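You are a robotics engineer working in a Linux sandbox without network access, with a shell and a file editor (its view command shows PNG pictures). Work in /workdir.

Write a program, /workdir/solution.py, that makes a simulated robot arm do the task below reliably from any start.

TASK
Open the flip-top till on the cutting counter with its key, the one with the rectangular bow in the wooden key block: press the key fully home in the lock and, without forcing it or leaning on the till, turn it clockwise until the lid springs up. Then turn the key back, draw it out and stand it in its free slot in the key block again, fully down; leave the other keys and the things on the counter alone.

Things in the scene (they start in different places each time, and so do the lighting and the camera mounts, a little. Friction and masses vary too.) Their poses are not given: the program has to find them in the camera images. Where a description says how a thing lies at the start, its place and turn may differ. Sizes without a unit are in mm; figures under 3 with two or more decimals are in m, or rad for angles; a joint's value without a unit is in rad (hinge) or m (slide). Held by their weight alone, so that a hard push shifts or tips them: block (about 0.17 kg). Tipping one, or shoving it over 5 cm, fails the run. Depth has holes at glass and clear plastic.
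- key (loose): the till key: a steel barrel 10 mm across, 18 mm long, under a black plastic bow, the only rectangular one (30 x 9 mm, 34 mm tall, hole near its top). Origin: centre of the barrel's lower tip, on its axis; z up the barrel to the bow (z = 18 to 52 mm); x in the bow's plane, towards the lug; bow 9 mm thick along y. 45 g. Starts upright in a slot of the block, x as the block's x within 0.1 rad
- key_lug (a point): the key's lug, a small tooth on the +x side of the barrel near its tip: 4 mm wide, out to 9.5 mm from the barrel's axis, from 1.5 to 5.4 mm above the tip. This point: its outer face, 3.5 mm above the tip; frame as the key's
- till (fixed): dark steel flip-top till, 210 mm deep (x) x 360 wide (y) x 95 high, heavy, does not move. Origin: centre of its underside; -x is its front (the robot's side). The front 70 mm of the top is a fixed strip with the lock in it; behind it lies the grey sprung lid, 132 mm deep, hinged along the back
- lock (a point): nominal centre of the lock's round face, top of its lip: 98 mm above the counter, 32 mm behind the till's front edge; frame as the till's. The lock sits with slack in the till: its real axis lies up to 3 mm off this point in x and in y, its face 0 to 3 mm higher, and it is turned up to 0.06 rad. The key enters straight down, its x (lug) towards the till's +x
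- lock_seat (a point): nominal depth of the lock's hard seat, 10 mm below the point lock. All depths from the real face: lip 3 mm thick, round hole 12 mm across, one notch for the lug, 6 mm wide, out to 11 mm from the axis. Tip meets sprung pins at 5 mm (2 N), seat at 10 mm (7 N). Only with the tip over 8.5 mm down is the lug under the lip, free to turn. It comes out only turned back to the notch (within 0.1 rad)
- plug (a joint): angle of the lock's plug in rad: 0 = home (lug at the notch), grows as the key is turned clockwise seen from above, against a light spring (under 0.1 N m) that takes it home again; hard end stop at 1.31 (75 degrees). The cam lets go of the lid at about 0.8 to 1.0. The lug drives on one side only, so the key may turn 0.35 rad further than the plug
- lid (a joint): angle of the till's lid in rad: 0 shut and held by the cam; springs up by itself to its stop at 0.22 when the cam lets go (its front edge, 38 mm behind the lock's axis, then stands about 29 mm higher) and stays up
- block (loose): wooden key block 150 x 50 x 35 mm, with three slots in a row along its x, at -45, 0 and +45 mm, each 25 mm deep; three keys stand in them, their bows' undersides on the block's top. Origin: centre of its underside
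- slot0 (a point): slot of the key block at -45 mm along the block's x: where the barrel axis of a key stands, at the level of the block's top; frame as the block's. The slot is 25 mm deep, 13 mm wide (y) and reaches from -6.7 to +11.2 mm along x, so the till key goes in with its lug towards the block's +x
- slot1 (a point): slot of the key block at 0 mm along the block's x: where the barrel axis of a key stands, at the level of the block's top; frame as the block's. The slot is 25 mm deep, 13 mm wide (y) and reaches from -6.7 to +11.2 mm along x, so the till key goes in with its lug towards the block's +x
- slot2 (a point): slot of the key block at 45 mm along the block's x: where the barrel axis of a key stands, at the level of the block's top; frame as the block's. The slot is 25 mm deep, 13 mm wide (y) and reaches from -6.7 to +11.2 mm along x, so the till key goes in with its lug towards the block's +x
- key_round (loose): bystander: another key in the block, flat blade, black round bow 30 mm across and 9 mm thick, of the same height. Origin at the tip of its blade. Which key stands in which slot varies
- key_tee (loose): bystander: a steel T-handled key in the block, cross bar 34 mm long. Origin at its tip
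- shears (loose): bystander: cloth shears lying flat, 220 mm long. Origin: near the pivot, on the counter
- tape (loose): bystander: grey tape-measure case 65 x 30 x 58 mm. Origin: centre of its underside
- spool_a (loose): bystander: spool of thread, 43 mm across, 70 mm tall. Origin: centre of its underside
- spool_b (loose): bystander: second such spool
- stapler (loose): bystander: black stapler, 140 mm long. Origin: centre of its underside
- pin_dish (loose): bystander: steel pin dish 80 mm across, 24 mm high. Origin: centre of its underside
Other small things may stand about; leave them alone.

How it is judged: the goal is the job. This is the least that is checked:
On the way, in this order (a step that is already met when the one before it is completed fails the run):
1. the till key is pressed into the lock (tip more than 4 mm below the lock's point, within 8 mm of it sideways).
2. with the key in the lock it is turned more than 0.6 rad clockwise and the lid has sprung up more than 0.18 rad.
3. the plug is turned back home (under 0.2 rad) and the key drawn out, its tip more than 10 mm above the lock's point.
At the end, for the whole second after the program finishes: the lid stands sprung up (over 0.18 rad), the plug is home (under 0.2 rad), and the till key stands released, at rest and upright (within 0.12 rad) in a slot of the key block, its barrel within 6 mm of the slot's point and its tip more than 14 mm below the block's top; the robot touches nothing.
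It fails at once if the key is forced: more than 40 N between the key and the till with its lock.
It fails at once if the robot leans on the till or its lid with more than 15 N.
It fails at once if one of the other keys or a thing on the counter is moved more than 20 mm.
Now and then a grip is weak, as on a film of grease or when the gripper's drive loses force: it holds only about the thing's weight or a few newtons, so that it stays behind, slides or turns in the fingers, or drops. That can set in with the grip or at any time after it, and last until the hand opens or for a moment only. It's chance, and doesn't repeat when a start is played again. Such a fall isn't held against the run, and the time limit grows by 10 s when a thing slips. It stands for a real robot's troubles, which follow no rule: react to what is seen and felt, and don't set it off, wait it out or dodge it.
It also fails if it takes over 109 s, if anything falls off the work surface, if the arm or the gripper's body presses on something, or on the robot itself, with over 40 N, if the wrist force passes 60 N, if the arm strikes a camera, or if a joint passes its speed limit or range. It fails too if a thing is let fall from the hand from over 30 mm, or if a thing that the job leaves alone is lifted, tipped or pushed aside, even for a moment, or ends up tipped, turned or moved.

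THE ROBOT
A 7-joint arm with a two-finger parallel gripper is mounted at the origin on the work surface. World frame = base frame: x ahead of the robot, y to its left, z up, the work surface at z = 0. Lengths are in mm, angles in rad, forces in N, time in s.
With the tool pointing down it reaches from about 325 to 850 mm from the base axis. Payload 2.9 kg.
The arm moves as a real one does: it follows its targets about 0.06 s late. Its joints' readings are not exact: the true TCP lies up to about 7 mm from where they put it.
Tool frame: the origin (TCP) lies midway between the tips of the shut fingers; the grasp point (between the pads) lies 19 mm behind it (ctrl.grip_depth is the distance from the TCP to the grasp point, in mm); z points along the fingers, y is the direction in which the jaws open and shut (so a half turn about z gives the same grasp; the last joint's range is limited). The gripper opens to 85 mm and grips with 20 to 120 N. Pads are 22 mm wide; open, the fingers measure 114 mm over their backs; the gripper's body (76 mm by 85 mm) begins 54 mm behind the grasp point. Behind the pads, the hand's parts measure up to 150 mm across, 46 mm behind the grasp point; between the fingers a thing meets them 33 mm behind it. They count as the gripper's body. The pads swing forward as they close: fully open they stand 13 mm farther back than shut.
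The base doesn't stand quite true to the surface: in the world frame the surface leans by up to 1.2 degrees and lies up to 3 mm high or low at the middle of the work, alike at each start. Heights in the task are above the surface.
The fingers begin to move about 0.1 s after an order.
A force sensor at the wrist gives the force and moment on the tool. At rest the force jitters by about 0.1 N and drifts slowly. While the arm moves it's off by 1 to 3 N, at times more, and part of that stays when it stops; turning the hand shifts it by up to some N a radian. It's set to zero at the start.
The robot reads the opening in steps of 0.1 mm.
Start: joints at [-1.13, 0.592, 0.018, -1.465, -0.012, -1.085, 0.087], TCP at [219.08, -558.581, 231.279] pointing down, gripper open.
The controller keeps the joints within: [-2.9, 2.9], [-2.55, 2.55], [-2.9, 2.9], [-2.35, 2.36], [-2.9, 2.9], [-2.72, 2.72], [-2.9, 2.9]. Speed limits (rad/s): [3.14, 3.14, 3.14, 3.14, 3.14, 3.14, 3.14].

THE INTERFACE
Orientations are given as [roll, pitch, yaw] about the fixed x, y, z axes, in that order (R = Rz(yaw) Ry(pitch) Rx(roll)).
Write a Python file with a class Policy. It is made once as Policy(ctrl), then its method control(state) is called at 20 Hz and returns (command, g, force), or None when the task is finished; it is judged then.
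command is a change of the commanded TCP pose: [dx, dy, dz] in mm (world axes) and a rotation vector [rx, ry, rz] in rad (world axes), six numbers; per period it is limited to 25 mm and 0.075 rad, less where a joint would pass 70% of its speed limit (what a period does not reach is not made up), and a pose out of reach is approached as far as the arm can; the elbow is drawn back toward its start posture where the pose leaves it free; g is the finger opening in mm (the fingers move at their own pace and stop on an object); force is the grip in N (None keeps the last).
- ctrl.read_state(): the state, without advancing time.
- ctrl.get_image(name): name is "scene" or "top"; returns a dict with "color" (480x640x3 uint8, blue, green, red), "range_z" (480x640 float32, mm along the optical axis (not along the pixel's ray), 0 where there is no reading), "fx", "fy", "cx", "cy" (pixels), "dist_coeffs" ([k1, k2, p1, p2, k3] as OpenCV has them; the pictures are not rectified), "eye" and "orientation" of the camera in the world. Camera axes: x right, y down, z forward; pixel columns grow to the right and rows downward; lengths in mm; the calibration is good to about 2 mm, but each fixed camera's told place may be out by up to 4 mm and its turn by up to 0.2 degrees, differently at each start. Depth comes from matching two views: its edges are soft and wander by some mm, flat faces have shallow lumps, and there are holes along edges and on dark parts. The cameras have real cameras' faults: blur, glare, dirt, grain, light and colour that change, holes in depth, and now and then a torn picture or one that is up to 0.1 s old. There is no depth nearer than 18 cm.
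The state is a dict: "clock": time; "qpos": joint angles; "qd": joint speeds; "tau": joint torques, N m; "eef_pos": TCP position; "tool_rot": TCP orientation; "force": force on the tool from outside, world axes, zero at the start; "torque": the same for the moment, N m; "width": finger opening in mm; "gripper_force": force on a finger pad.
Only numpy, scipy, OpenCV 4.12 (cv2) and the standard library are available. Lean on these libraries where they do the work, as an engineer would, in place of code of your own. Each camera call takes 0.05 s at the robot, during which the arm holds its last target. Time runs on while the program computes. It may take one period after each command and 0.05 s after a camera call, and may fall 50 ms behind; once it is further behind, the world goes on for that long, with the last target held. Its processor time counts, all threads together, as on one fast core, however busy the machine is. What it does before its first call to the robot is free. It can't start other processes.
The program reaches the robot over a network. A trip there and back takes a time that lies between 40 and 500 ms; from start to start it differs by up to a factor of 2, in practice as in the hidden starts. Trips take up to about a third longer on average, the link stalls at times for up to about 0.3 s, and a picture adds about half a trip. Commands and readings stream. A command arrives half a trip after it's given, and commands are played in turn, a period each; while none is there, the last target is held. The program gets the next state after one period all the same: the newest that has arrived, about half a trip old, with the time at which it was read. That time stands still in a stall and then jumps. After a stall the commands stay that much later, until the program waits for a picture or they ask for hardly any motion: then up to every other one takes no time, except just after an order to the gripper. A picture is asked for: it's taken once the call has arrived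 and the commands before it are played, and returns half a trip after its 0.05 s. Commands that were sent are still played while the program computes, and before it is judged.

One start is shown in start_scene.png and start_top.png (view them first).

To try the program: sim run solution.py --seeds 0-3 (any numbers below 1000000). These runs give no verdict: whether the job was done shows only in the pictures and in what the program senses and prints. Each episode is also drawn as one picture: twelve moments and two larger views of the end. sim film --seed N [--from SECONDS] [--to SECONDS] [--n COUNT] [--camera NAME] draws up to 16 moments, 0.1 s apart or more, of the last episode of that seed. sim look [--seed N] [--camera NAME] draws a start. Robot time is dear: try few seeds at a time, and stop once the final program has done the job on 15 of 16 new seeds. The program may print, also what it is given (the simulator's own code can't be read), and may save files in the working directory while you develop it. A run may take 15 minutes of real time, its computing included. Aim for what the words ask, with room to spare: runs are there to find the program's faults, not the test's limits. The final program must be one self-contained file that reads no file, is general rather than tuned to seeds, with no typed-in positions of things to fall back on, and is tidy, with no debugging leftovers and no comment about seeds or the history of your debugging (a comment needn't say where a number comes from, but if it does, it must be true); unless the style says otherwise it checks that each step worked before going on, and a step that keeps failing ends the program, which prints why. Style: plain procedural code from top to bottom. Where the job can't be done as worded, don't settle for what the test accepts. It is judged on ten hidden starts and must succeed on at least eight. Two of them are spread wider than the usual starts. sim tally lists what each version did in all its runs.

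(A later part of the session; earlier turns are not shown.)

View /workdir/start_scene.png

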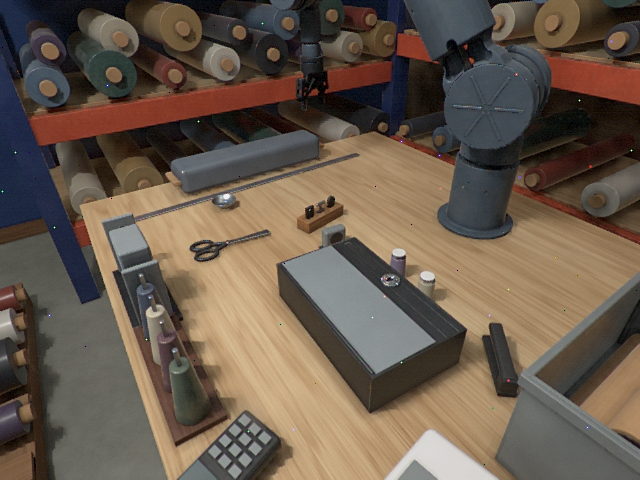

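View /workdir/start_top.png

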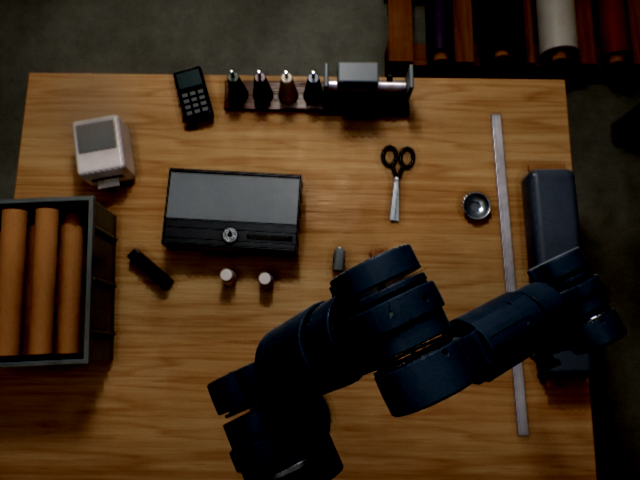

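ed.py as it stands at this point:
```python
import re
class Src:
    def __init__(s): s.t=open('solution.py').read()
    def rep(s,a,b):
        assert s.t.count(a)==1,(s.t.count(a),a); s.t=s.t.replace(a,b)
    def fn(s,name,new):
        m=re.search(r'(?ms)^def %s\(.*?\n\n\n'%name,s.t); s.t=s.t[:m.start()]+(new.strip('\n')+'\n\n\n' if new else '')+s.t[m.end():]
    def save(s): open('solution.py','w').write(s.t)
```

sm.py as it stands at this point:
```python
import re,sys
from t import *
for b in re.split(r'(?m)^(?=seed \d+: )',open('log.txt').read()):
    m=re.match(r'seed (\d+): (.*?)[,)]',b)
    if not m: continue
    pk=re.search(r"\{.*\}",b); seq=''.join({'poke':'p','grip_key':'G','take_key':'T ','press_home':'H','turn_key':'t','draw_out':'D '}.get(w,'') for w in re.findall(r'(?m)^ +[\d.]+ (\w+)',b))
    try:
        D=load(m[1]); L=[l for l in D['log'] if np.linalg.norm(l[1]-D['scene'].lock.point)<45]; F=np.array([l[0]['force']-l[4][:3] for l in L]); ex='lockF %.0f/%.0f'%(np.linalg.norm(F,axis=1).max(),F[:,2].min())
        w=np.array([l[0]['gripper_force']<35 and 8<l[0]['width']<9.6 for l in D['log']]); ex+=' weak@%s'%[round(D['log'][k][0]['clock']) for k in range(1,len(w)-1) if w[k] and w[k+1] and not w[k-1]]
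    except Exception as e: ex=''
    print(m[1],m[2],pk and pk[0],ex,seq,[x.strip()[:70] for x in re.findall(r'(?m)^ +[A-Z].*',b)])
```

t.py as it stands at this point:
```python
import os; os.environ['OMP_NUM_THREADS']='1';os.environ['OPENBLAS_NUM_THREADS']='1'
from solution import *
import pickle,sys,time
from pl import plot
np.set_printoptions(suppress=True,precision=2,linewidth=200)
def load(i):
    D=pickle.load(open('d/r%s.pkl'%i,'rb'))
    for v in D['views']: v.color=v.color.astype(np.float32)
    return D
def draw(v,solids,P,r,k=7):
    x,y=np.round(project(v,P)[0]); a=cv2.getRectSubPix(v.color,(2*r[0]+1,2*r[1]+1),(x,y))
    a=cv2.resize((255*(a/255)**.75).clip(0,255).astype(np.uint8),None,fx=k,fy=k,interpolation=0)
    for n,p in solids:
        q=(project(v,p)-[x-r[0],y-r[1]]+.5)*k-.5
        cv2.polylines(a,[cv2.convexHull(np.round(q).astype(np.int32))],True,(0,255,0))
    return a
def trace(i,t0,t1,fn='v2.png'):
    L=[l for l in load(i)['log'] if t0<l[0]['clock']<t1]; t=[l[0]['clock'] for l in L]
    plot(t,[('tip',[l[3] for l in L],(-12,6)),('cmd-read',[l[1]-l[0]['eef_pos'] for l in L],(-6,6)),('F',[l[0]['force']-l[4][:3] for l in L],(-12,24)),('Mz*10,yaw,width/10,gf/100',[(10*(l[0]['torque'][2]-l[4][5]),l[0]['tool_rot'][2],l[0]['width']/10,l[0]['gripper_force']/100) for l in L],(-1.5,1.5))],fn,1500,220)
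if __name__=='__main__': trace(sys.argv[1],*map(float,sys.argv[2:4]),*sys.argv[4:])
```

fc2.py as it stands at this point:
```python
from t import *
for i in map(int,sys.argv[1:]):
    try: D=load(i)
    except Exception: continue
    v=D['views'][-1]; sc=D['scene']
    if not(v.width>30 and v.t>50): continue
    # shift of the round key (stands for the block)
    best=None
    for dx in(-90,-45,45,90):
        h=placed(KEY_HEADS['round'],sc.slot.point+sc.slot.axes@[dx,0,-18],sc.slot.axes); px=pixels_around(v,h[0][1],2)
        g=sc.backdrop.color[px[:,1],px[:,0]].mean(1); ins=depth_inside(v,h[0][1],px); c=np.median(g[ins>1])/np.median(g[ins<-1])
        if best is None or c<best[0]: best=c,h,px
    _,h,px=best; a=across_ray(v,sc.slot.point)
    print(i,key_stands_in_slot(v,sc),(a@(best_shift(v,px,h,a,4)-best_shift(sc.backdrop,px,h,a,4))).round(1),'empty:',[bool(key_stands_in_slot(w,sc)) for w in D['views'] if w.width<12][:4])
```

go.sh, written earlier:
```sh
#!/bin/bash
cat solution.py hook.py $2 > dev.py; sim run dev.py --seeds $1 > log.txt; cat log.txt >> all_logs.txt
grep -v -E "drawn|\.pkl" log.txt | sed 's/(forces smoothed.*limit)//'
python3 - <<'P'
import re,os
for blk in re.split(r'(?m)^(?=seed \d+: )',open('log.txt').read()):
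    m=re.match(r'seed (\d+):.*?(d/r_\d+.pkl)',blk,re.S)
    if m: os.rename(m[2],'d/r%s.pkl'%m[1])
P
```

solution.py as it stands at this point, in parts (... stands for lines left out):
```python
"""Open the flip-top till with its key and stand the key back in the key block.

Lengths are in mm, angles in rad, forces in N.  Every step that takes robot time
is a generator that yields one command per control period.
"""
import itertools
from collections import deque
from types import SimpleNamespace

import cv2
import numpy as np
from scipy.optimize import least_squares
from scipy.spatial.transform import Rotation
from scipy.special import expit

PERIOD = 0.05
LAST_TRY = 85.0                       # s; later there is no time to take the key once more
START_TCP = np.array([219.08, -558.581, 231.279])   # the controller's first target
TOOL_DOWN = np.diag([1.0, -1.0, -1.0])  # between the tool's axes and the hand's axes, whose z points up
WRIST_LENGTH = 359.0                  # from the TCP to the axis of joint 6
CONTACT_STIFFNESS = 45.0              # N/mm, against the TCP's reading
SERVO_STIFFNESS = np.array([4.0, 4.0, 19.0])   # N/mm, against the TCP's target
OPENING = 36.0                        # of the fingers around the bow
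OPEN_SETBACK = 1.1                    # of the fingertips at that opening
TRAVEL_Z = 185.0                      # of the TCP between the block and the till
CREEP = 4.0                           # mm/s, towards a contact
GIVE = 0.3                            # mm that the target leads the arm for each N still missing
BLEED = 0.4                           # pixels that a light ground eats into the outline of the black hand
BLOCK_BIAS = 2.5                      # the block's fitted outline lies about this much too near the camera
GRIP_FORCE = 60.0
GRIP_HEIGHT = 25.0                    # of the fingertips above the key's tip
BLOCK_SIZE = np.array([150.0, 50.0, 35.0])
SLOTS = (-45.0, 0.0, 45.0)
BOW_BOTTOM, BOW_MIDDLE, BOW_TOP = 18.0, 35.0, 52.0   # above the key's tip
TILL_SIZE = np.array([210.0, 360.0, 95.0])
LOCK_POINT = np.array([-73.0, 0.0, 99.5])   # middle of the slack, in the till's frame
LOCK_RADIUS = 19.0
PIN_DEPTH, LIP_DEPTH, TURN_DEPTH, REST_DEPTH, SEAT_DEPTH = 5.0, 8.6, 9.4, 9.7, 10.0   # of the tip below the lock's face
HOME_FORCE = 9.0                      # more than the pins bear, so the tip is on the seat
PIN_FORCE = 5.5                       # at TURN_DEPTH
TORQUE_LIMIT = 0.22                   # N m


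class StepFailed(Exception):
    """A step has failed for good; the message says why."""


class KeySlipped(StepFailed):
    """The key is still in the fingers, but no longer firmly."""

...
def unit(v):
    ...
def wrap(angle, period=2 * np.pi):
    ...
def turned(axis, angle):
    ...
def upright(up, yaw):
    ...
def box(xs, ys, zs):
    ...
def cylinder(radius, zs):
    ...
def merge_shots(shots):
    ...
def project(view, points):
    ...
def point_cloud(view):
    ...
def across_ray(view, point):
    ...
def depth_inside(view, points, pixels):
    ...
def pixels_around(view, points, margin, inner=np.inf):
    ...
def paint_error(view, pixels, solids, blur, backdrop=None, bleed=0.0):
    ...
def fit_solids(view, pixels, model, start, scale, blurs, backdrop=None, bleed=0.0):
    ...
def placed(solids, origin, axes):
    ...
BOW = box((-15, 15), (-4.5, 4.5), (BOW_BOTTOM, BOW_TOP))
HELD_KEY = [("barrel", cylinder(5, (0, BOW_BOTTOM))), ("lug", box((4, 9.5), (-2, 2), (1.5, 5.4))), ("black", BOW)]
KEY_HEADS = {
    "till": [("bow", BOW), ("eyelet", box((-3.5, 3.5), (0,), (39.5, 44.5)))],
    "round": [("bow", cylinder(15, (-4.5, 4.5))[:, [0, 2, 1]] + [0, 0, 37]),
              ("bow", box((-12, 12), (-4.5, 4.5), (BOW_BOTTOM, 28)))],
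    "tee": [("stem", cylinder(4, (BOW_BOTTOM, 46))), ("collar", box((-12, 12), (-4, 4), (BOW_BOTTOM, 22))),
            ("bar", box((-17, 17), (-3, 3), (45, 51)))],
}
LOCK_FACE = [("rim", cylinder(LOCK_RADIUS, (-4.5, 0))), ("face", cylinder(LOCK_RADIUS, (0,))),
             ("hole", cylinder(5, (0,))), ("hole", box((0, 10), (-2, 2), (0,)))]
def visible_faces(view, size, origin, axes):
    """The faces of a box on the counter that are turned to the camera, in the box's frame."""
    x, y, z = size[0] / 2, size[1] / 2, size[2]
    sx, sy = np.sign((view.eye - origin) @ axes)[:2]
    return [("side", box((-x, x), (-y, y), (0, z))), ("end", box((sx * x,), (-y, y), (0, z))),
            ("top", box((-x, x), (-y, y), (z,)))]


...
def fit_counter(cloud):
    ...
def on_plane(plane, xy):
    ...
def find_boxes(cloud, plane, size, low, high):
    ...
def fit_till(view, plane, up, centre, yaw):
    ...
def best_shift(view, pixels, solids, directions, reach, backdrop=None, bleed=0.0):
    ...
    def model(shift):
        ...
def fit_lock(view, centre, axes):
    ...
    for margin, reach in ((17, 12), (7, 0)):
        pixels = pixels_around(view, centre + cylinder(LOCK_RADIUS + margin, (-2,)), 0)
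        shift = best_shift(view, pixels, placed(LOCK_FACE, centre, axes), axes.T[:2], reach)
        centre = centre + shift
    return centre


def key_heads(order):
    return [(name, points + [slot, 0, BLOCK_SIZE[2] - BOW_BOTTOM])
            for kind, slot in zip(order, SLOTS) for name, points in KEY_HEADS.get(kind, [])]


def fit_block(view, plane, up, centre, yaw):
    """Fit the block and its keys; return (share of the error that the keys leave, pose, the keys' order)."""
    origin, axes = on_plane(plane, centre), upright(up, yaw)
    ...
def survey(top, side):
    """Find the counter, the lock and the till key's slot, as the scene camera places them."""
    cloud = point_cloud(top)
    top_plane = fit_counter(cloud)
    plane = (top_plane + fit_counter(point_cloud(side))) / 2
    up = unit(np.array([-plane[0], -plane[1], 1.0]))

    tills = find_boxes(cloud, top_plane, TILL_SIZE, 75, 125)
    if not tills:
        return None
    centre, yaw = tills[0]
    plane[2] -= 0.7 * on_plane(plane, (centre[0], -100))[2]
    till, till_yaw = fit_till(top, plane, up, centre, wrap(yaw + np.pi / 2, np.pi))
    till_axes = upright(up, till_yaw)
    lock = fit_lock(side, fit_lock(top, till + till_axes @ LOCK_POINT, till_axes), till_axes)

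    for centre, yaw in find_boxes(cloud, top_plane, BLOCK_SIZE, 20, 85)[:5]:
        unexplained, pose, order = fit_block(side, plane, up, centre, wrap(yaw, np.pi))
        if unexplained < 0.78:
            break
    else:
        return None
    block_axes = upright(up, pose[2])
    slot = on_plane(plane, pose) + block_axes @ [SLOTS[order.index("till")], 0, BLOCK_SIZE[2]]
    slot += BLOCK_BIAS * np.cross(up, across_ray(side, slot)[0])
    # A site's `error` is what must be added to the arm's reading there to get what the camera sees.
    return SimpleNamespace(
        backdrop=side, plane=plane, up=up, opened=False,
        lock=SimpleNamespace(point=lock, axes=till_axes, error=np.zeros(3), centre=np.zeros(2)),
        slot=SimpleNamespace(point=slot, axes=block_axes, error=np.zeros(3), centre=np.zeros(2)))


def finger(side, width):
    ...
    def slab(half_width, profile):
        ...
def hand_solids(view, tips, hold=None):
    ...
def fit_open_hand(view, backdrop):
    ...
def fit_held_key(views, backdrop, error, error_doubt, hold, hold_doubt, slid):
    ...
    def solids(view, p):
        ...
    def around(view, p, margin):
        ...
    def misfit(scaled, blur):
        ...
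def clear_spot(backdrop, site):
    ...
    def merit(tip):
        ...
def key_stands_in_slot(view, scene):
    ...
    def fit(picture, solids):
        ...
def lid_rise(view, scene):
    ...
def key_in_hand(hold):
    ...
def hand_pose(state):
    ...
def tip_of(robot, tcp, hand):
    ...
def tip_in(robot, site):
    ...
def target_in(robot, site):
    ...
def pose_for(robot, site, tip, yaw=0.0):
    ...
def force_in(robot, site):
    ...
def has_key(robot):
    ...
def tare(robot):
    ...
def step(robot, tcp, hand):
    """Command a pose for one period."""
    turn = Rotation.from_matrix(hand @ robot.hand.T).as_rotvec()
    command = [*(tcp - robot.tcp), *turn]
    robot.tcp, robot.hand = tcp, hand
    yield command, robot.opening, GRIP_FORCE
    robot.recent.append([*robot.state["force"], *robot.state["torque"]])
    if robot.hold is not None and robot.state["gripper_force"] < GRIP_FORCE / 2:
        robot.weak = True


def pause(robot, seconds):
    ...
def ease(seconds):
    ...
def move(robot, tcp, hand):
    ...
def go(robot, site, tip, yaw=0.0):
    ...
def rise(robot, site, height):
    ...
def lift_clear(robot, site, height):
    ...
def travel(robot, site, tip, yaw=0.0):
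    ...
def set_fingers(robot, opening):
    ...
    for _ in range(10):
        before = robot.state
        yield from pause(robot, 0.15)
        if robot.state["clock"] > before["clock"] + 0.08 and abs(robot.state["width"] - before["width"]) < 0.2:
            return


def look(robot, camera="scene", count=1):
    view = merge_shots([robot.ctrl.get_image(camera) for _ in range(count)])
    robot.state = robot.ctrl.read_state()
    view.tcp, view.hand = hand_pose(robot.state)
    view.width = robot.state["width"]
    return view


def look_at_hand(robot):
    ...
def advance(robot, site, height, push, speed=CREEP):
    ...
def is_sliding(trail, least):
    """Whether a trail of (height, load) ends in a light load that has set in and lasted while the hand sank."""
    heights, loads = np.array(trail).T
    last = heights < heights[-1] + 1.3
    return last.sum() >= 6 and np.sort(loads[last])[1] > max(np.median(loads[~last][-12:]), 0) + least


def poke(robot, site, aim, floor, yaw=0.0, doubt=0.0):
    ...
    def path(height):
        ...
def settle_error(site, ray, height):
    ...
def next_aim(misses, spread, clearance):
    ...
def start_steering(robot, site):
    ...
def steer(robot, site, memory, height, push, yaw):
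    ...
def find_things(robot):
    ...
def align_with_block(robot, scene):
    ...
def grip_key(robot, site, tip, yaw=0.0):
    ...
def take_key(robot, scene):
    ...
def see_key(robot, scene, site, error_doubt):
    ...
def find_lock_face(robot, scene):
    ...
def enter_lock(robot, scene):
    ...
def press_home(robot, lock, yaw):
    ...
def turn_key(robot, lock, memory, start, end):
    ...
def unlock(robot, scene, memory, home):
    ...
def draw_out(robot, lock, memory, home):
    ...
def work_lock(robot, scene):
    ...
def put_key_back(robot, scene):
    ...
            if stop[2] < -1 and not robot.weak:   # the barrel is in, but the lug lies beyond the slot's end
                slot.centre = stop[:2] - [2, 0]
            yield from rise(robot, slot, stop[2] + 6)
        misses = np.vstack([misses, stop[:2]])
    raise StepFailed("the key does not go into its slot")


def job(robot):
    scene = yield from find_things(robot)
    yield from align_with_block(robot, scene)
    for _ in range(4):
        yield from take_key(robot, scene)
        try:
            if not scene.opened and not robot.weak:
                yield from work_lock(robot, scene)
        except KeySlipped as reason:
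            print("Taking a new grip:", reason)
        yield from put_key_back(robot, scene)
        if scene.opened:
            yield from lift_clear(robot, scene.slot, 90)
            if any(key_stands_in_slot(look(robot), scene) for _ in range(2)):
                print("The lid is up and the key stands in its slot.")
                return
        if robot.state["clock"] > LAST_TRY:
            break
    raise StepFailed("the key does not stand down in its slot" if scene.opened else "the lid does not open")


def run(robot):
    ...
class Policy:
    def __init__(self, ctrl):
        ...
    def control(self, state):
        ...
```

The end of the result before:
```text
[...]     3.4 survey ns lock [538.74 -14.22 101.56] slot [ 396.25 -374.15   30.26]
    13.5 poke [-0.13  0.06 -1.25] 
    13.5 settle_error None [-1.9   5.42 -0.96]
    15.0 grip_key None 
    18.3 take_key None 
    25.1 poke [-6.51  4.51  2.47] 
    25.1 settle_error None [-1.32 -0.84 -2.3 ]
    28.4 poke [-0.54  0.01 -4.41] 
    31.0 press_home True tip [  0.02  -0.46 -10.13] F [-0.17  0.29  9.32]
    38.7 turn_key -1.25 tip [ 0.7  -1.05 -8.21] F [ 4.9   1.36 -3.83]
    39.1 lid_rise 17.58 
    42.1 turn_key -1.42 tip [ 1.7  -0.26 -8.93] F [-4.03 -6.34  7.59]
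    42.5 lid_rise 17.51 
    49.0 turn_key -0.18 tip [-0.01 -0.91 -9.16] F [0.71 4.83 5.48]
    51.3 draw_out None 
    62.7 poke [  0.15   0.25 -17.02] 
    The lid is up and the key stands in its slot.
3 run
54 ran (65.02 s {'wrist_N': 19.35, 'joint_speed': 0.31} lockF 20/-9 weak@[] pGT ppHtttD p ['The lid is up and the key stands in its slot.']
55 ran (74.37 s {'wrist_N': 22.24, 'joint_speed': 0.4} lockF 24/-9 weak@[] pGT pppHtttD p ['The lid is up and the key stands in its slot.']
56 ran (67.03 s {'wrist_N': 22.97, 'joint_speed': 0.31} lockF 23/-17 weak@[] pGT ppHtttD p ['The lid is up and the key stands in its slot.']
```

```bash
cd /workdir && python3 - <<'E'
from ed import *
s=Src()
a=s.t.index('PERIOD = 0.05'); b=s.t.index('class StepFailed')
s.t=s.t[:a]+'''# The robot
PERIOD = 0.05                         # s
START_TCP = np.array([219.08, -558.581, 231.279])   # the controller's first target
TOOL_DOWN = np.diag([1.0, -1.0, -1.0])              # between the tool's axes and the hand's, whose z points up
SERVO_STIFFNESS = np.array([4.0, 4.0, 19.0])        # N/mm, against the TCP's target
CONTACT_STIFFNESS = 45.0              # N/mm, against the TCP's reading
OPENING = 36.0                        # of the fingers around the bow
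OPEN_SETBACK = 1.1                    # of the fingertips at that opening

# The things
BLOCK_SIZE = np.array([150.0, 50.0, 35.0])
SLOTS = (-45.0, 0.0, 45.0)
BOW_BOTTOM, BOW_MIDDLE, BOW_TOP = 18.0, 35.0, 52.0  # above the key's tip
TILL_SIZE = np.array([210.0, 360.0, 95.0])
LOCK_POINT = np.array([-73.0, 0.0, 99.5])           # middle of the slack, in the till's frame
LOCK_RADIUS = 19.0

# Depths of the key's tip below the lock's face
PIN_DEPTH = 5.0                       # it meets the sprung pins
LIP_DEPTH = 8.6                       # the lug is just under the lip
TURN_DEPTH = 9.4                      # the lug passes from the notch to under the lip with room to spare
REST_DEPTH = 9.7                      # where a tip that has sunk during the turn is kept
SEAT_DEPTH = 10.0

# The cameras
BLEED = 0.4                           # pixels that a light ground eats into the outline of the black hand
BLOCK_BIAS = 2.5                      # the block's fitted outline lies about this much too near the camera

# The way of working
GRIP_FORCE = 60.0
GRIP_HEIGHT = 25.0                    # of the fingertips above the key's tip
TRAVEL_Z = 185.0                      # of the TCP between the block and the till
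CREEP = 4.0                           # mm/s, towards a contact
GIVE = 0.3                            # mm that the target leads the arm for each N still missing
HOME_FORCE = 9.0                      # more than the pins bear, so the tip is on the seat
PIN_FORCE = 5.5                       # about what the pins push with at TURN_DEPTH
TORQUE_LIMIT = 0.22                   # N m, on the key
LAST_TRY = 85.0                       # s; later there is no time to take the key once more


'''+s.t[b:]
s.rep('''is a generator that yields one command per control period.
''','''is a generator that yields one command per control period; `job` lists the steps.

The arm's readings and the cameras are each some mm out, and the lock leaves 1 mm.
So at each site (the key's slot, the lock) the hand is measured by the same camera
as the site, a light touch gives the height, and the hole is found by poking.
''')
s.rep('''    sx, sy = np.sign((view.eye - origin) @ axes)[:2]
''','''    near = np.sign((view.eye - origin) @ axes[:, 0])
'''); s.rep('(sx * x,)','(near * x,)')
s.rep('backdrop=side, plane=plane, up=up','backdrop=side, up=up')
s.rep('''    plane[2] -= 0.7 * on_plane''','''    # Near the middle of the work the counter lies closer to z = 0 than the cameras can tell.
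    plane[2] -= 0.7 * on_plane''')
s.rep('''    # A site's `error` is what must be added to the arm's reading there to get what the camera sees.
''','''    # A site's `error` is what must be added to the arm's reading there to get what the camera sees;
    # its `centre` is where in its frame the hole has been felt.
''')
s.rep('''def key_heads(order):
''','''def key_heads(order):
    """What shows of the keys above the block, in the block's frame."""
'''); s.rep('KEY_HEADS.get(kind, [])','KEY_HEADS[kind]')
s.rep('''    """Command a pose for one period."""''','''    """Command a pose for one period, and note if the grip has lost its force."""''')
s.rep('''def look(robot, camera="scene", count=1):
''','''def look(robot, camera="scene", count=1):
    """A view, with the hand's pose and opening as read right after it."""
''')
s.rep('''def job(robot):
''','''def job(robot):
    """The whole job.  A key that is not held firmly is stood back in its slot and gripped anew."""
''')
s.save()
E
python3 -m pyflakes solution.py 2>&1 | head; awk 'length>120' solution.py; python3 - <<'E'
import re
t=open('/workdir/solution.py').read()
for n in set(re.findall(r'(?m)^def (\w+)',t)+re.findall(r'\b[A-Z][A-Z_]{3,}\b',t)):
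    if len(re.findall(r'\b%s\b'%n,t))<2: print('once',n)
E
./go.sh 57-64 >/dev/null; python3 sm.py
```

```text
once MORPH_OPEN
once MORPH_CLOSE
once CC_STAT_AREA
57 ran (67.58 s {'wrist_N': 19.44, 'joint_speed': 0.36} lockF 16/-6 weak@[] pGT pppHttD p ['The lid is up and the key stands in its slot.']
58 ran (61.46 s {'wrist_N': 14.0, 'joint_speed': 0.28} lockF 14/-11 weak@[] pGT ppHttD p ['The lid is up and the key stands in its slot.']
59 ran (63.62 s {'wrist_N': 20.14, 'joint_speed': 0.44} lockF 18/-12 weak@[] pGT ppHttD p ['The lid is up and the key stands in its slot.']
60 ran (66.64 s {'wrist_N': 23.52, 'joint_speed': 0.36} lockF 21/-10 weak@[] pGT ppHttD p ['The lid is up and the key stands in its slot.']
61 ran (62.58 s {'wrist_N': 18.51, 'joint_speed': 0.44} lockF 19/-16 weak@[] pGT ppHttD p ['The lid is up and the key stands in its slot.']
62 ran (68.46 s {'wrist_N': 14.57, 'joint_speed': 0.28} lockF 16/-9 weak@[14, 16] pGT ppHttD p ['The lid is up and the key stands in its slot.']
63 ran (91.91 s {'wrist_N': 19.6, 'joint_speed': 0.36} lockF 15/-13 weak@[] pGT ppGT ppHttD p ['Taking a new grip: the key gives way in the fingers', 'The lid is up and the key stands in its slot.']
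64 ran (73.63 s {'wrist_N': 18.64, 'joint_speed': 0.32} lockF 17/-10 weak@[] pGT ppppHttD p ['The lid is up and the key stands in its slot.']
```

```bash
cd /workdir && grep -A22 "^seed 63" log.txt; python3 - <<'E'
from t import *
D=load(63)
t0=[c[1] for c in D['calls'] if c[0]=='fit_held_key'][0]
for l in D['log'][::2]:
    if t0+1<l[0]['clock']<t0+5: print(round(l[0]['clock'],2),l[3].round(1),round(l[0]['gripper_force'],1),(l[0]['force']-l[4][:3]).round(1))
E
python3 fc2.py $(seq 57 64); ls -t pics | head -8
```

```text
seed 63: ran (91.91 s, 2.42 s of it while the program computed)
  peaks (forces smoothed over 0.04 s; joint_speed as a share of its limit): {'wrist_N': 19.6, 'joint_speed': 0.36}
  printed:
    2.8 survey ns lock [497.85 231.83 105.47] slot [ 383.48 -278.89   31.63]
    11.4 poke [ 0.01 -0.01  1.78] 
    11.4 settle_error None [-6.07 -0.65 -1.22]
    12.8 grip_key None 
    16.0 take_key None 
    20.9 fit_held_key ([-3.22 -5.71 -0.01], [ 1.88  8.79 -0.  ], 454181.97) 
    20.9 fit_held_key ([-3.49 -5.96  0.44], [ 1.65  8.05 -0.02], 445566.84) 
    23.8 poke [-5.68  4.61  0.85] 
    23.8 settle_error None [-4.06 -6.39 -0.87]
    Taking a new grip: the key gives way in the fingers
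    31.8 fit_held_key ([-6.7  -1.69 -0.41], [ 1.31  9.34 -0.  ], 139976.49) 
    31.8 fit_held_key ([-6.62 -1.55 -0.71], [1.34 9.84 0.01], 137369.33) 
    31.8 fit_held_key ([-6.62 -1.55 -0.71], [1.34 9.84 0.01], 137369.39) 
    31.8 fit_held_key ([-6.62 -1.55 -0.71], [1.33 9.83 0.01], 137396.93) 
    39.5 poke [  0.04  -0.06 -18.09] 
    41.5 grip_key None 
    44.6 take_key None 
    49.6 fit_held_key ([-4.05 -6.34 -0.92], [ 1.3   9.11 -0.  ], 459322.45) 
    49.6 fit_held_key ([-4.33 -6.62 -0.43], [ 1.08  8.16 -0.01], 446775.93) 
    52.9 poke [-5.61  4.67 -0.17] 
--
seed 63 drawn, picture: /workdir/pics/film_110_63.png
seed 64 drawn, picture: /workdir/pics/film_110_64.png
8 run
21.87 [-5.1  4.6 17.4] 59.7 [ 0.1  0.4 -0.7]
21.96 [-3.5  6.  17.5] 59.7 [-0.5  0.2  0. ]
22.07 [-2.7  6.  15.1] 59.6 [-0.  -0.1 -0.2]
22.18 [-3.3  5.2 11.5] 59.6 [-0.   0.4  0.4]
22.27 [-2.8  2.9  9.5] 59.6 [ 0.4 -0.4 -0.4]
22.38 [-3.6  4.1  8.1] 59.6 [-0.1  0.2 -0.3]
22.46 [-4.   4.7  7.4] 59.6 [-0.4 -0.6 -0.2]
22.56 [-4.2  5.1  6.7] 59.6 [-0.3 -0.3  0.2]
22.68 [-4.4  5.3  5.9] 59.6 [-0.1  0.1 -0.1]
22.77 [-4.6  5.3  5.4] 59.6 [0.3 0.3 0.1]
22.88 [-4.8  5.2  4.9] 59.6 [0.3 0.4 0.2]
22.97 [-4.9  5.1  4.5] 59.6 [-0.   0.2  0.1]
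23.07 [-5.   5.1  4. ] 59.6 [-0.  -0.1  0.4]
23.17 [-5.2  5.   3.5] 59.6 [-0.  -0.2  0.5]
23.27 [-5.3  4.9  3. ] 59.6 [0.1 0.2 0.4]
23.38 [-5.4  4.8  2.6] 59.6 [0.4 0.3 0.6]
23.48 [-5.5  4.8  2.1] 59.6 [-0.1  0.2  0. ]
23.57 [-5.6  4.7  1.7] 59.6 [0.2 0.3 0.5]
23.68 [-5.7  4.7  1.2] 59.6 [ 0.   0.7 -0. ]
23.77 [-5.8  4.6  0.8] 59.8 [0.2 0.4 1.6]
23.88 [-6.5  3.9 -0.1] 60.4 [-1.   0.7  6. ]
23.97 [-6.5  3.9 -0.2] 61.0 [-1.6  0.5 10.1]
24.07 [-6.5  3.9 -0.3] 61.6 [-2.2  0.8 13.2]
24.18 [-5.3  4.3 -0. ] 60.0 [-1.2 -1.2  2. ]
24.26 [-1.2  4.2  2.2] 59.8 [ 0.   2.  -0.2]
24.37 [ 3.4 -4.2  7.4] 59.7 [ 1.4 -0.7 -0.2]
24.48 [ 6.2 -5.6 10.9] 59.7 [ 0.6 -0.2  0.7]
24.57 [ 6.  -4.9 11.3] 59.7 [ 0.4  0.8 -0. ]
24.67 [ 6.  -5.4 11.2] 59.7 [ 0.5 -0.  -0.4]
24.76 [ 6.6 -4.3 10.8] 59.7 [ 0.4  0.2 -0.3]
24.88 [ 4.6 -2.3  8.9] 59.7 [-0.6  0.3 -0.2]
24.98 [ 3.9 -1.3  8.3] 59.7 [-0.4  0.2  0.1]
25.07 [ 3.9 -1.2  7.9] 59.7 [ 0.4 -0.3  0.7]
25.18 [ 2.5 -1.   5.3] 59.7 [ 0.1 -1.   0. ]
25.27 [ 1.4 -0.7  3.5] 59.7 [ 0.3 -0.6 -0.1]
25.38 [ 0.9 -0.8  2.6] 59.7 [0.2 0.5 0. ]
25.48 [ 0.9 -1.   2.6] 59.7 [-0.   0.2  0.4]
25.58 [ 0.5 -0.8  2.3] 59.7 [0.1 0.3 0.1]
25.68 [ 1.2 -0.   1.9] 59.7 [-0.2  0.4  0.4]
25.77 [0.9 0.1 1.5] 59.7 [0.  0.2 0.2]
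57 True [ 0.3 -0.6] empty: [False, False, False, False]
58 True [-1.6 -0.6] empty: [False, False, False, False]
59 True [ 0.3 -1.2] empty: [False, False, False, False]
60 True [-0.6  0.2] empty: [False, False, False, False]
61 True [-0.5 -0.8] empty: [False, False, False, False]
62 True [-1.3  0.6] empty: [False, False, False, False]
63 True [-0.5  0.3] empty: [False, False, False, False]
64 True [-0.1 -0.3] empty: [False, False, False, False]
film_110_64.png
film_110_63.png
film_110_62.png
film_110_61.png
film_110_60.png
film_110_59.png
film_110_58.png
film_110_57.png
```

```bash
cd /workdir && python3 - <<'E'
from t import *
D=load(63)
for l in D['log']:
    if 25.6<l[0]['clock']<27.8: print(round(l[0]['clock'],2),l[3].round(1),round(l[0]['gripper_force'],1),(l[0]['force']-l[4][:3]).round(1))
E
```

View /workdir/pics/film_110_63.png

```text
25.62 [ 0.7 -0.5  2.1] 59.7 [-0.1  0.5  0. ]
25.68 [ 1.2 -0.   1.9] 59.7 [-0.2  0.4  0.4]
25.73 [1.1 0.1 1.7] 59.7 [-0.4  0.3  0.5]
25.77 [0.9 0.1 1.5] 59.7 [0.  0.2 0.2]
25.82 [ 0.1 -0.2  1. ] 59.7 [-0.1  0.1 -0.1]
25.88 [-0.5 -0.4  0.6] 59.7 [-0.3  0.1 -0.2]
25.93 [-0.8 -0.4  0.4] 59.7 [ 0.2  0.2 -0.1]
25.98 [-0.3 -0.1  0.3] 59.7 [ 0.4 -0.3 -0.3]
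26.01 [0.1 0.1 0.2] 59.7 [ 0.6  0.5 -0.6]
26.07 [ 0.1  0.  -0.1] 59.8 [ 0.2 -0.2  0.3]
26.12 [ 0.1  0.  -0.2] 59.8 [-0.1  0.1  1.5]
26.18 [ 0.1 -0.  -0.3] 59.9 [0.4 0.6 2.5]
26.23 [ 0.  -0.  -0.4] 60.0 [0.4 0.4 3.3]
26.27 [-0.1 -0.2 -0.6] 60.0 [0.4 0.4 2.3]
26.3 [-0.2 -0.3 -0.8] 60.0 [-0.   0.4  1.9]
26.38 [-0.4 -0.2 -1.4] 59.7 [-1.5 -0.6 -0.1]
26.42 [-0.3 -0.2 -1.6] 59.7 [-1.2 -0.7  0.2]
26.46 [-0.2 -0.2 -1.8] 59.7 [-1.4 -0.5  0.2]
26.52 [-0.3 -0.2 -2. ] 59.7 [-1.3 -0.6  0.1]
26.57 [-0.3 -0.2 -2.2] 59.7 [-2.  -1.2  0.5]
26.63 [-0.3 -0.2 -2.3] 59.7 [-1.4 -1.1  0.1]
26.68 [-0.3 -0.2 -2.2] 59.7 [-1.5 -0.9 -0.5]
26.73 [-0.3 -0.3 -2.2] 59.7 [-1.5 -0.7 -0.6]
26.77 [-1.  -0.6 -1.7] 59.7 [ 1.3  0.6 -1.3]
26.82 [-4.1 -2.1  0.9] 59.7 [ 0.4  0.8 -0.7]
26.88 [-5.1 -2.8  5.6] 59.7 [ 0.  -0.6 -0.7]
26.93 [-3.  -1.8 10.2] 59.7 [0.7 0.7 0. ]
26.98 [-0.9 -0.6 13.1] 59.7 [0.8 0.5 0.8]
27.02 [-0.5 -0.1 14.5] 59.7 [0.8 0.6 0.3]
27.07 [-1.6 -0.4 16. ] 59.7 [ 0.4  0.9 -0.7]
27.12 [-2.7 -0.7 19.6] 59.7 [ 0.1 -0.  -2.1]
27.16 [-3.  -0.6 23.4] 59.7 [-0.3 -1.3 -1.9]
27.22 [-2.5  0.4 32.4] 59.7 [-0.6 -0.6 -1.1]
27.27 [-1.2  1.7 42.4] 59.7 [-1.   1.3 -1.2]
27.32 [-0.2  2.6 48.8] 59.7 [0.6 0.6 0.3]
27.38 [ 0.9  3.  54.8] 59.7 [-0.7 -0.1  1.7]
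27.43 [ 1.5  2.4 56.7] 59.7 [-0.2 -0.2  1. ]
27.47 [ 1.2  1.9 56.1] 59.7 [ 0.3 -0.4 -0.2]
27.52 [ 0.7  1.8 55.4] 59.7 [-0.3 -0.5 -1.3]
27.57 [ 1.3  2.  56.2] 59.7 [-0.1 -0.1  0.7]
27.62 [ 1.3  2.  56.2] 59.7 [ 0.  -0.1  0.7]
27.68 [ 1.   1.2 55.7] 59.7 [-0.3  0.6 -0.3]
27.73 [-0.2 -1.2 55.2] 59.7 [0.6 1.2 0.5]
27.77 [-3.2 -7.  53.4] 59.7 [0.9 1.4 0.3]
```

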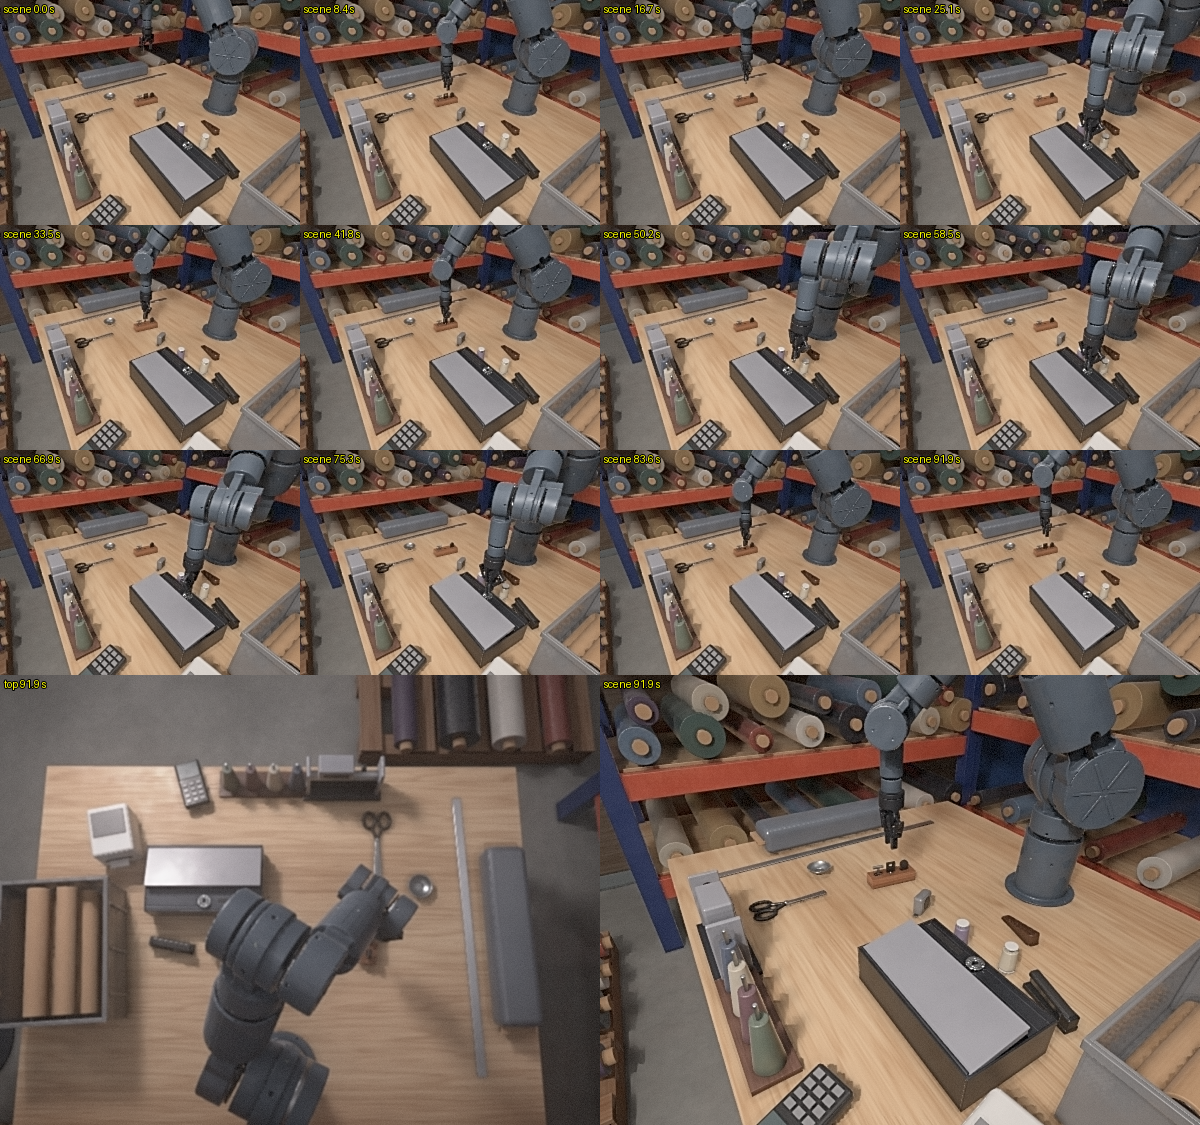

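```bash
cd /workdir && python3 - <<'E'
from ed import *
s=Src()
s.rep('''    return last.sum() >= 6 and np.sort(loads[last])[1] > max(np.median(loads[~last][-12:]), 0) + least
''','''    loaded = loads[last] > max(np.median(loads[~last][-12:]), 0) + least
    return len(loaded) >= 6 and loaded[-1] and np.sum(~loaded) <= 1
''')
s.save()
E
sim run solution.py --seeds 200-207 | sed 's/(forces smoothed.*limit)//' | tee f1.txt; sim run solution.py --seeds 208-215 | sed 's/(forces smoothed.*limit)//' | tee f2.txt
```

```text
seed 200: ran (72.04 s, 1.31 s of it while the program computed)
  peaks : {'wrist_N': 22.35, 'joint_speed': 0.31}
  printed:
    The lid is up and the key stands in its slot.
seed 201: ran (64.13 s, 1.42 s of it while the program computed)
  peaks : {'wrist_N': 17.93, 'joint_speed': 0.31}
  printed:
    The lid is up and the key stands in its slot.
seed 202: ran (71.56 s, 1.44 s of it while the program computed)
  peaks : {'wrist_N': 20.26, 'joint_speed': 0.37}
  printed:
    The lid is up and the key stands in its slot.
seed 203: ran (66.08 s, 1.41 s of it while the program computed)
  peaks : {'wrist_N': 27.52, 'joint_speed': 0.34}
  printed:
    The lid is up and the key stands in its slot.
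seed 204: ran (68.19 s, 1.32 s of it while the program computed)
  peaks : {'wrist_N': 15.48, 'joint_speed': 0.35}
  printed:
    The lid is up and the key stands in its slot.
seed 205: ran (69.52 s, 1.38 s of it while the program computed)
  peaks : {'wrist_N': 23.22, 'joint_speed': 0.29}
  printed:
    The lid is up and the key stands in its slot.
seed 206: ran (79.28 s, 1.32 s of it while the program computed)
  peaks : {'wrist_N': 18.67, 'joint_speed': 0.25}
  printed:
    The lid is up and the key stands in its slot.
seed 207: ran (64.8 s, 2.07 s of it while the program computed)
  peaks : {'wrist_N': 22.13, 'joint_speed': 0.35}
  printed:
    The lid is up and the key stands in its slot.
seed 200 drawn, picture: /workdir/pics/film_118_200.png
seed 201 drawn, picture: /workdir/pics/film_118_201.png
seed 202 drawn, picture: /workdir/pics/film_118_202.png
seed 203 drawn, picture: /workdir/pics/film_118_203.png
seed 204 drawn, picture: /workdir/pics/film_118_204.png
seed 205 drawn, picture: /workdir/pics/film_118_205.png
seed 206 drawn, picture: /workdir/pics/film_118_206.png
seed 207 drawn, picture: /workdir/pics/film_118_207.png
8 run
seed 208: ran (63.71 s, 1.43 s of it while the program computed)
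  peaks : {'wrist_N': 22.04, 'joint_speed': 0.38}
  printed:
    The lid is up and the key stands in its slot.
seed 209: ran (70.51 s, 1.24 s of it while the program computed)
  peaks : {'wrist_N': 23.67, 'joint_speed': 0.39}
  printed:
    The lid is up and the key stands in its slot.
seed 210: ran (63.11 s, 1.39 s of it while the program computed)
  peaks : {'wrist_N': 17.46, 'joint_speed': 0.32}
  printed:
    The lid is up and the key stands in its slot.
seed 211: ran (64.93 s, 1.34 s of it while the program computed)
  peaks : {'wrist_N': 22.62, 'joint_speed': 0.29}
  printed:
    The lid is up and the key stands in its slot.
seed 212: ran (66.68 s, 1.22 s of it while the program computed)
  peaks : {'wrist_N': 22.91, 'joint_speed': 0.36}
  printed:
    The lid is up and the key stands in its slot.
seed 213: ran (67.29 s, 1.33 s of it while the program computed)
  peaks : {'wrist_N': 16.93, 'joint_speed': 0.28}
  printed:
    The lid is up and the key stands in its slot.
seed 214: ran (66.15 s, 1.48 s of it while the program computed)
  peaks : {'wrist_N': 18.98, 'joint_speed': 0.35}
  printed:
    The lid is up and the key stands in its slot.
seed 215: ran (65.77 s, 1.43 s of it while the program computed)
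  peaks : {'wrist_N': 21.99, 'joint_speed': 0.27}
  printed:
    The lid is up and the key stands in its slot.
seed 208 drawn, picture: /workdir/pics/film_126_208.png
seed 209 drawn, picture: /workdir/pics/film_126_209.png
seed 210 drawn, picture: /workdir/pics/film_126_210.png
seed 211 drawn, picture: /workdir/pics/film_126_211.png
seed 212 drawn, picture: /workdir/pics/film_126_212.png
seed 213 drawn, picture: /workdir/pics/film_126_213.png
seed 214 drawn, picture: /workdir/pics/film_126_214.png
seed 215 drawn, picture: /workdir/pics/film_126_215.png
8 run
```

```bash
cd /workdir && python3 - <<'E'
import cv2,glob,numpy as np
for n,r in enumerate((range(200,208),range(208,216))):
    T=[]
    for s in r:
        im=cv2.imread(glob.glob('pics/film_*_%d.png'%s)[0])[810:1080,790:1090]
        im=cv2.resize(im,None,fx=1.65,fy=1.65,interpolation=cv2.INTER_CUBIC); cv2.putText(im,str(s),(5,435),0,.7,(0,255,255),2); T.append(im)
    cv2.imwrite('e%d.png'%n,np.vstack([np.hstack(T[:4]),np.hstack(T[4:])]))
E
sim tally | tail -25; grep -n "print\|seed\|open(" solution.py; wc -l solution.py
```

View /workdir/e0.png

View /workdir/e1.png

```text
versions 1-13: 75 runs
version 14, dev.py: 7 runs, on seeds 30,38-43; peak wrist force 26 N, highest fall 0 mm, largest shift of a thing to be left alone 4 mm
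version 15, dev.py: 2 runs, on seeds 44-45; peak wrist force 22 N, highest fall 0 mm, largest shift of a thing to be left alone 2 mm
version 16, dev.py: 2 runs, on seeds 44-45; peak wrist force 22 N, highest fall 0 mm, largest shift of a thing to be left alone 3 mm
version 17, dev.py: 2 runs, on seeds 44-45; peak wrist force 22 N, highest fall 0 mm, largest shift of a thing to be left alone 3 mm
version 18, dev.py: 2 runs, on seeds 46-47; peak wrist force 20 N, highest fall 0 mm, largest shift of a thing to be left alone 4 mm
version 19, dev.py: 2 runs, on seeds 48-49; peak wrist force 23 N, highest fall 145 mm, largest shift of a thing to be left alone 2 mm
version 20, dev.py: 2 runs, on seeds 50-51; peak wrist force 22 N, highest fall 0 mm, largest shift of a thing to be left alone 1 mm
version 21, dev.py: 2 runs, on seeds 48-49; peak wrist force 23 N, highest fall 119 mm, largest shift of a thing to be left alone 8 mm
version 22, dev.py: 3 runs, on seeds 49,52-53; peak wrist force 17 N, highest fall 60 mm, largest shift of a thing to be left alone 7 mm
version 23, dev.py: 3 runs, on seeds 54-56; peak wrist force 23 N, highest fall 0 mm, largest shift of a thing to be left alone 2 mm
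version 24, dev.py: 8 runs, on seeds 57-64; peak wrist force 24 N, highest fall 0 mm, largest shift of a thing to be left alone 4 mm
version 25, solution.py as it stands: 16 runs, on seeds 200-215; peak wrist force 28 N, highest fall 3 mm, largest shift of a thing to be left alone 3 mm
962:            print("Taking a new grip:", reason)
967:                print("The lid is up and the key stands in its slot.")
978:        print("Stopped:", reason)
993 solution.py
```

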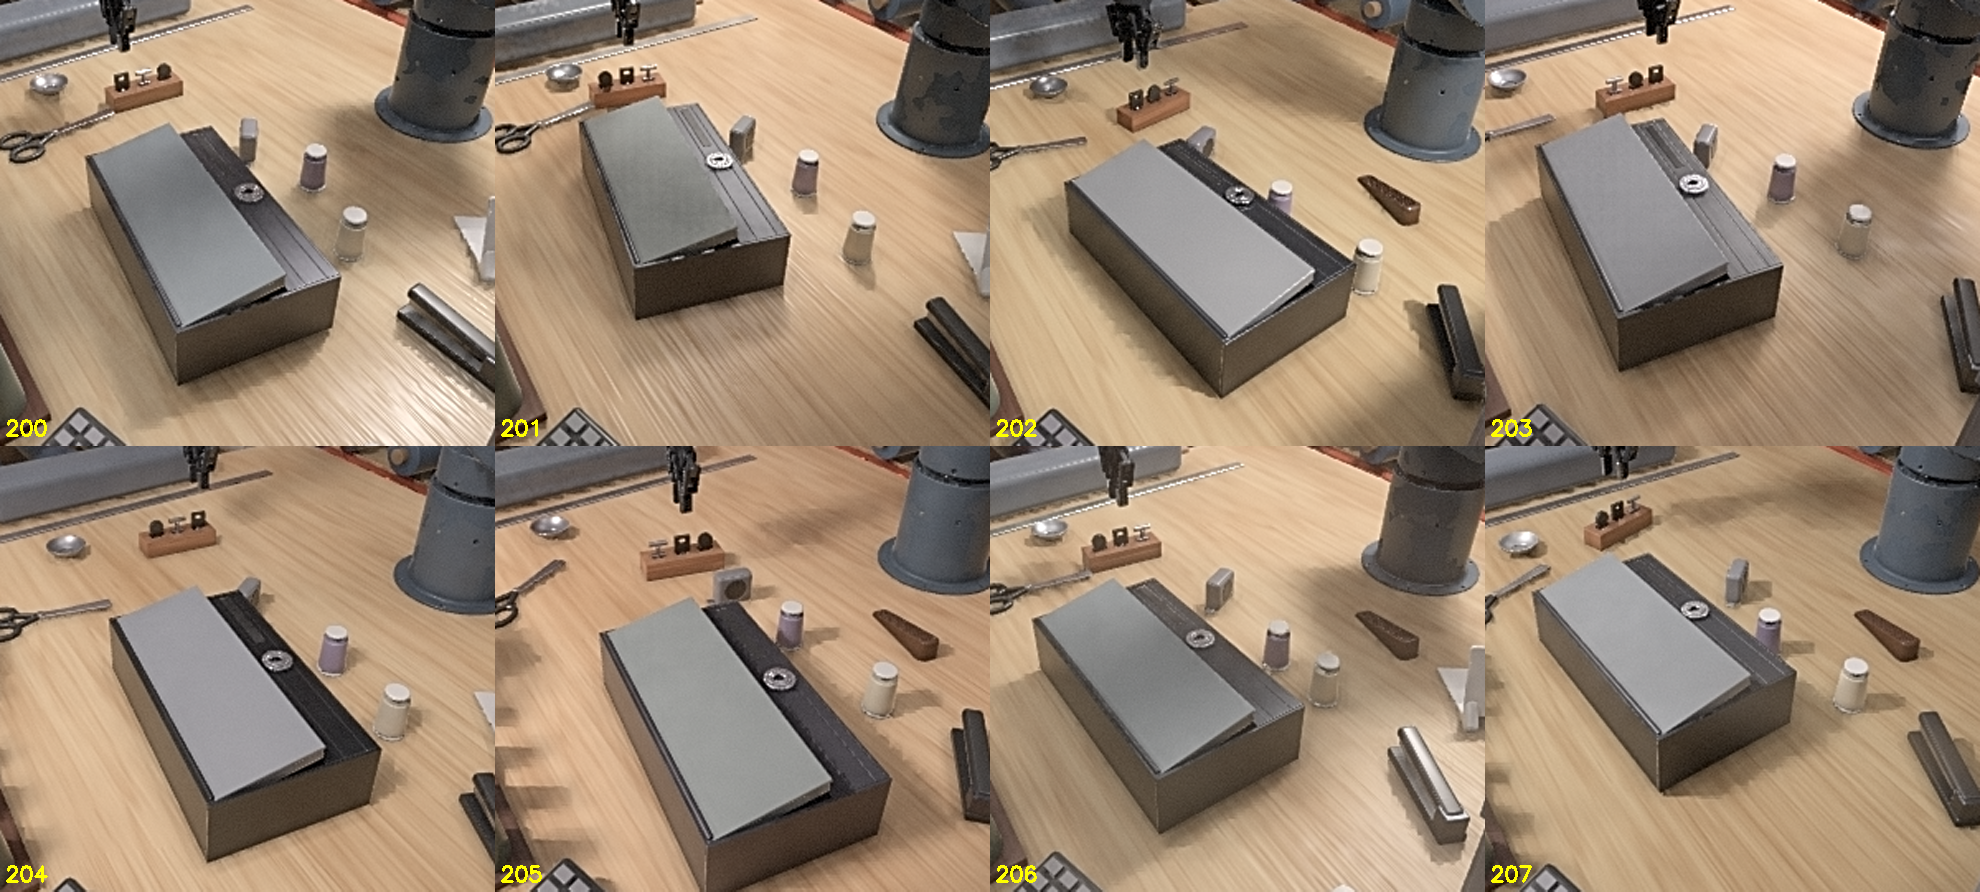

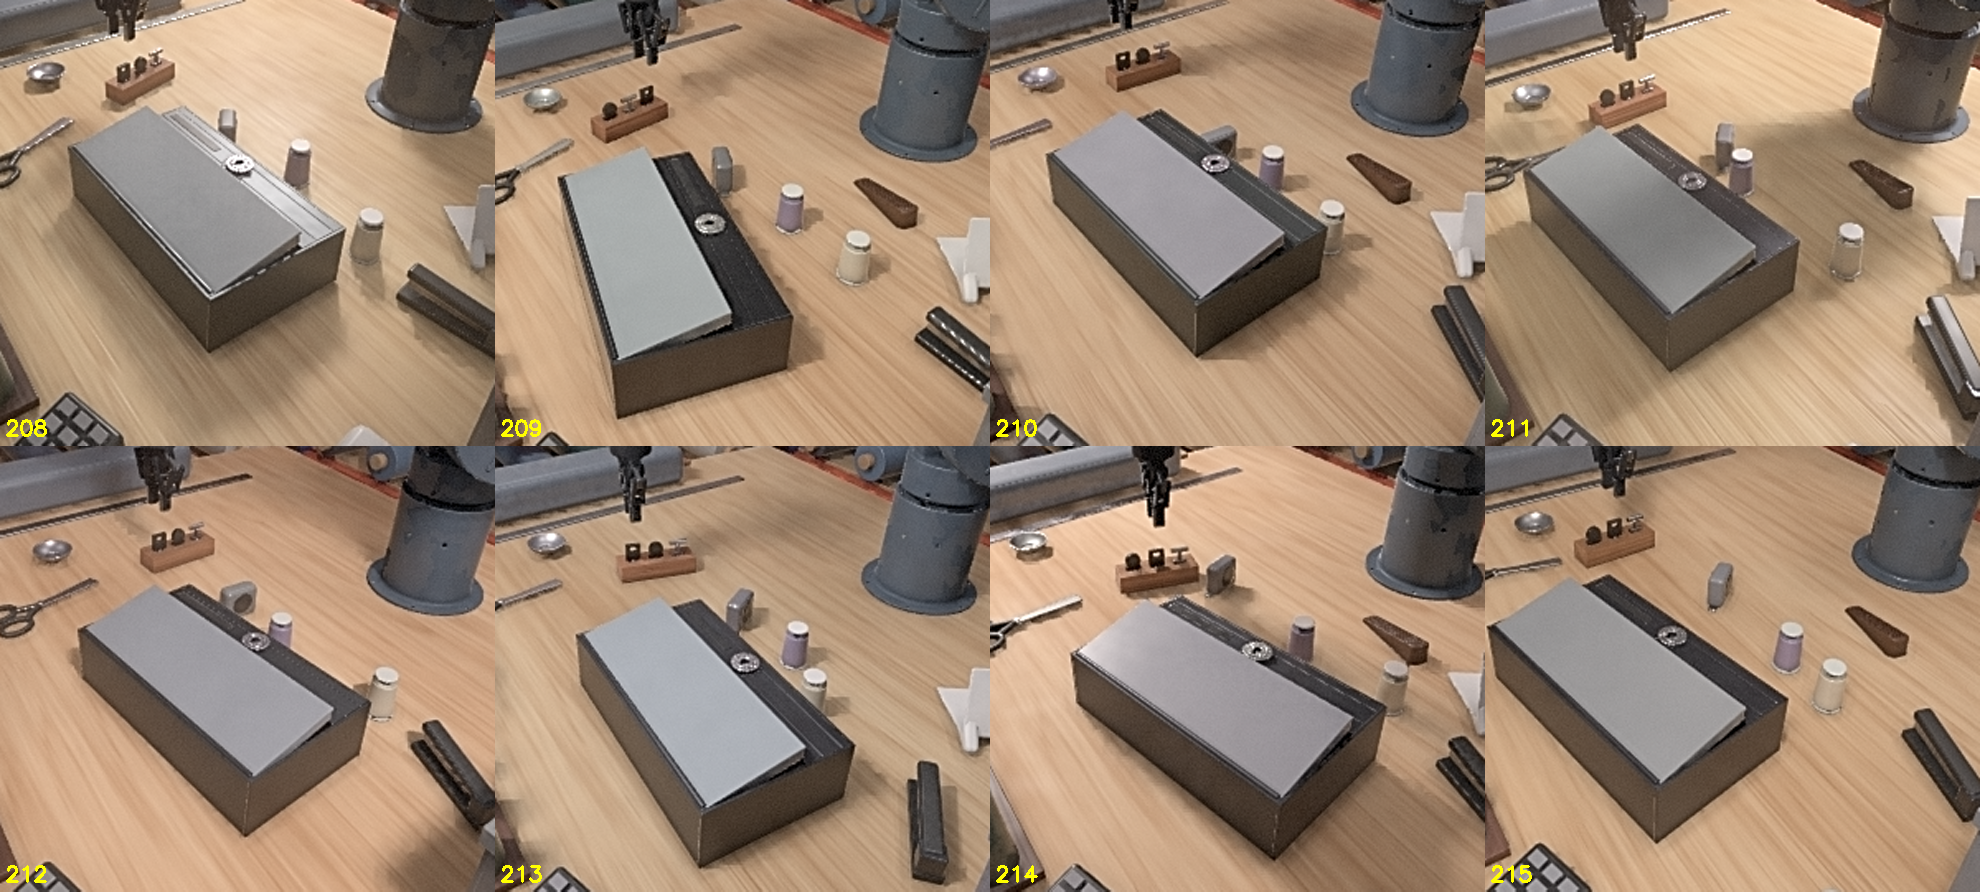

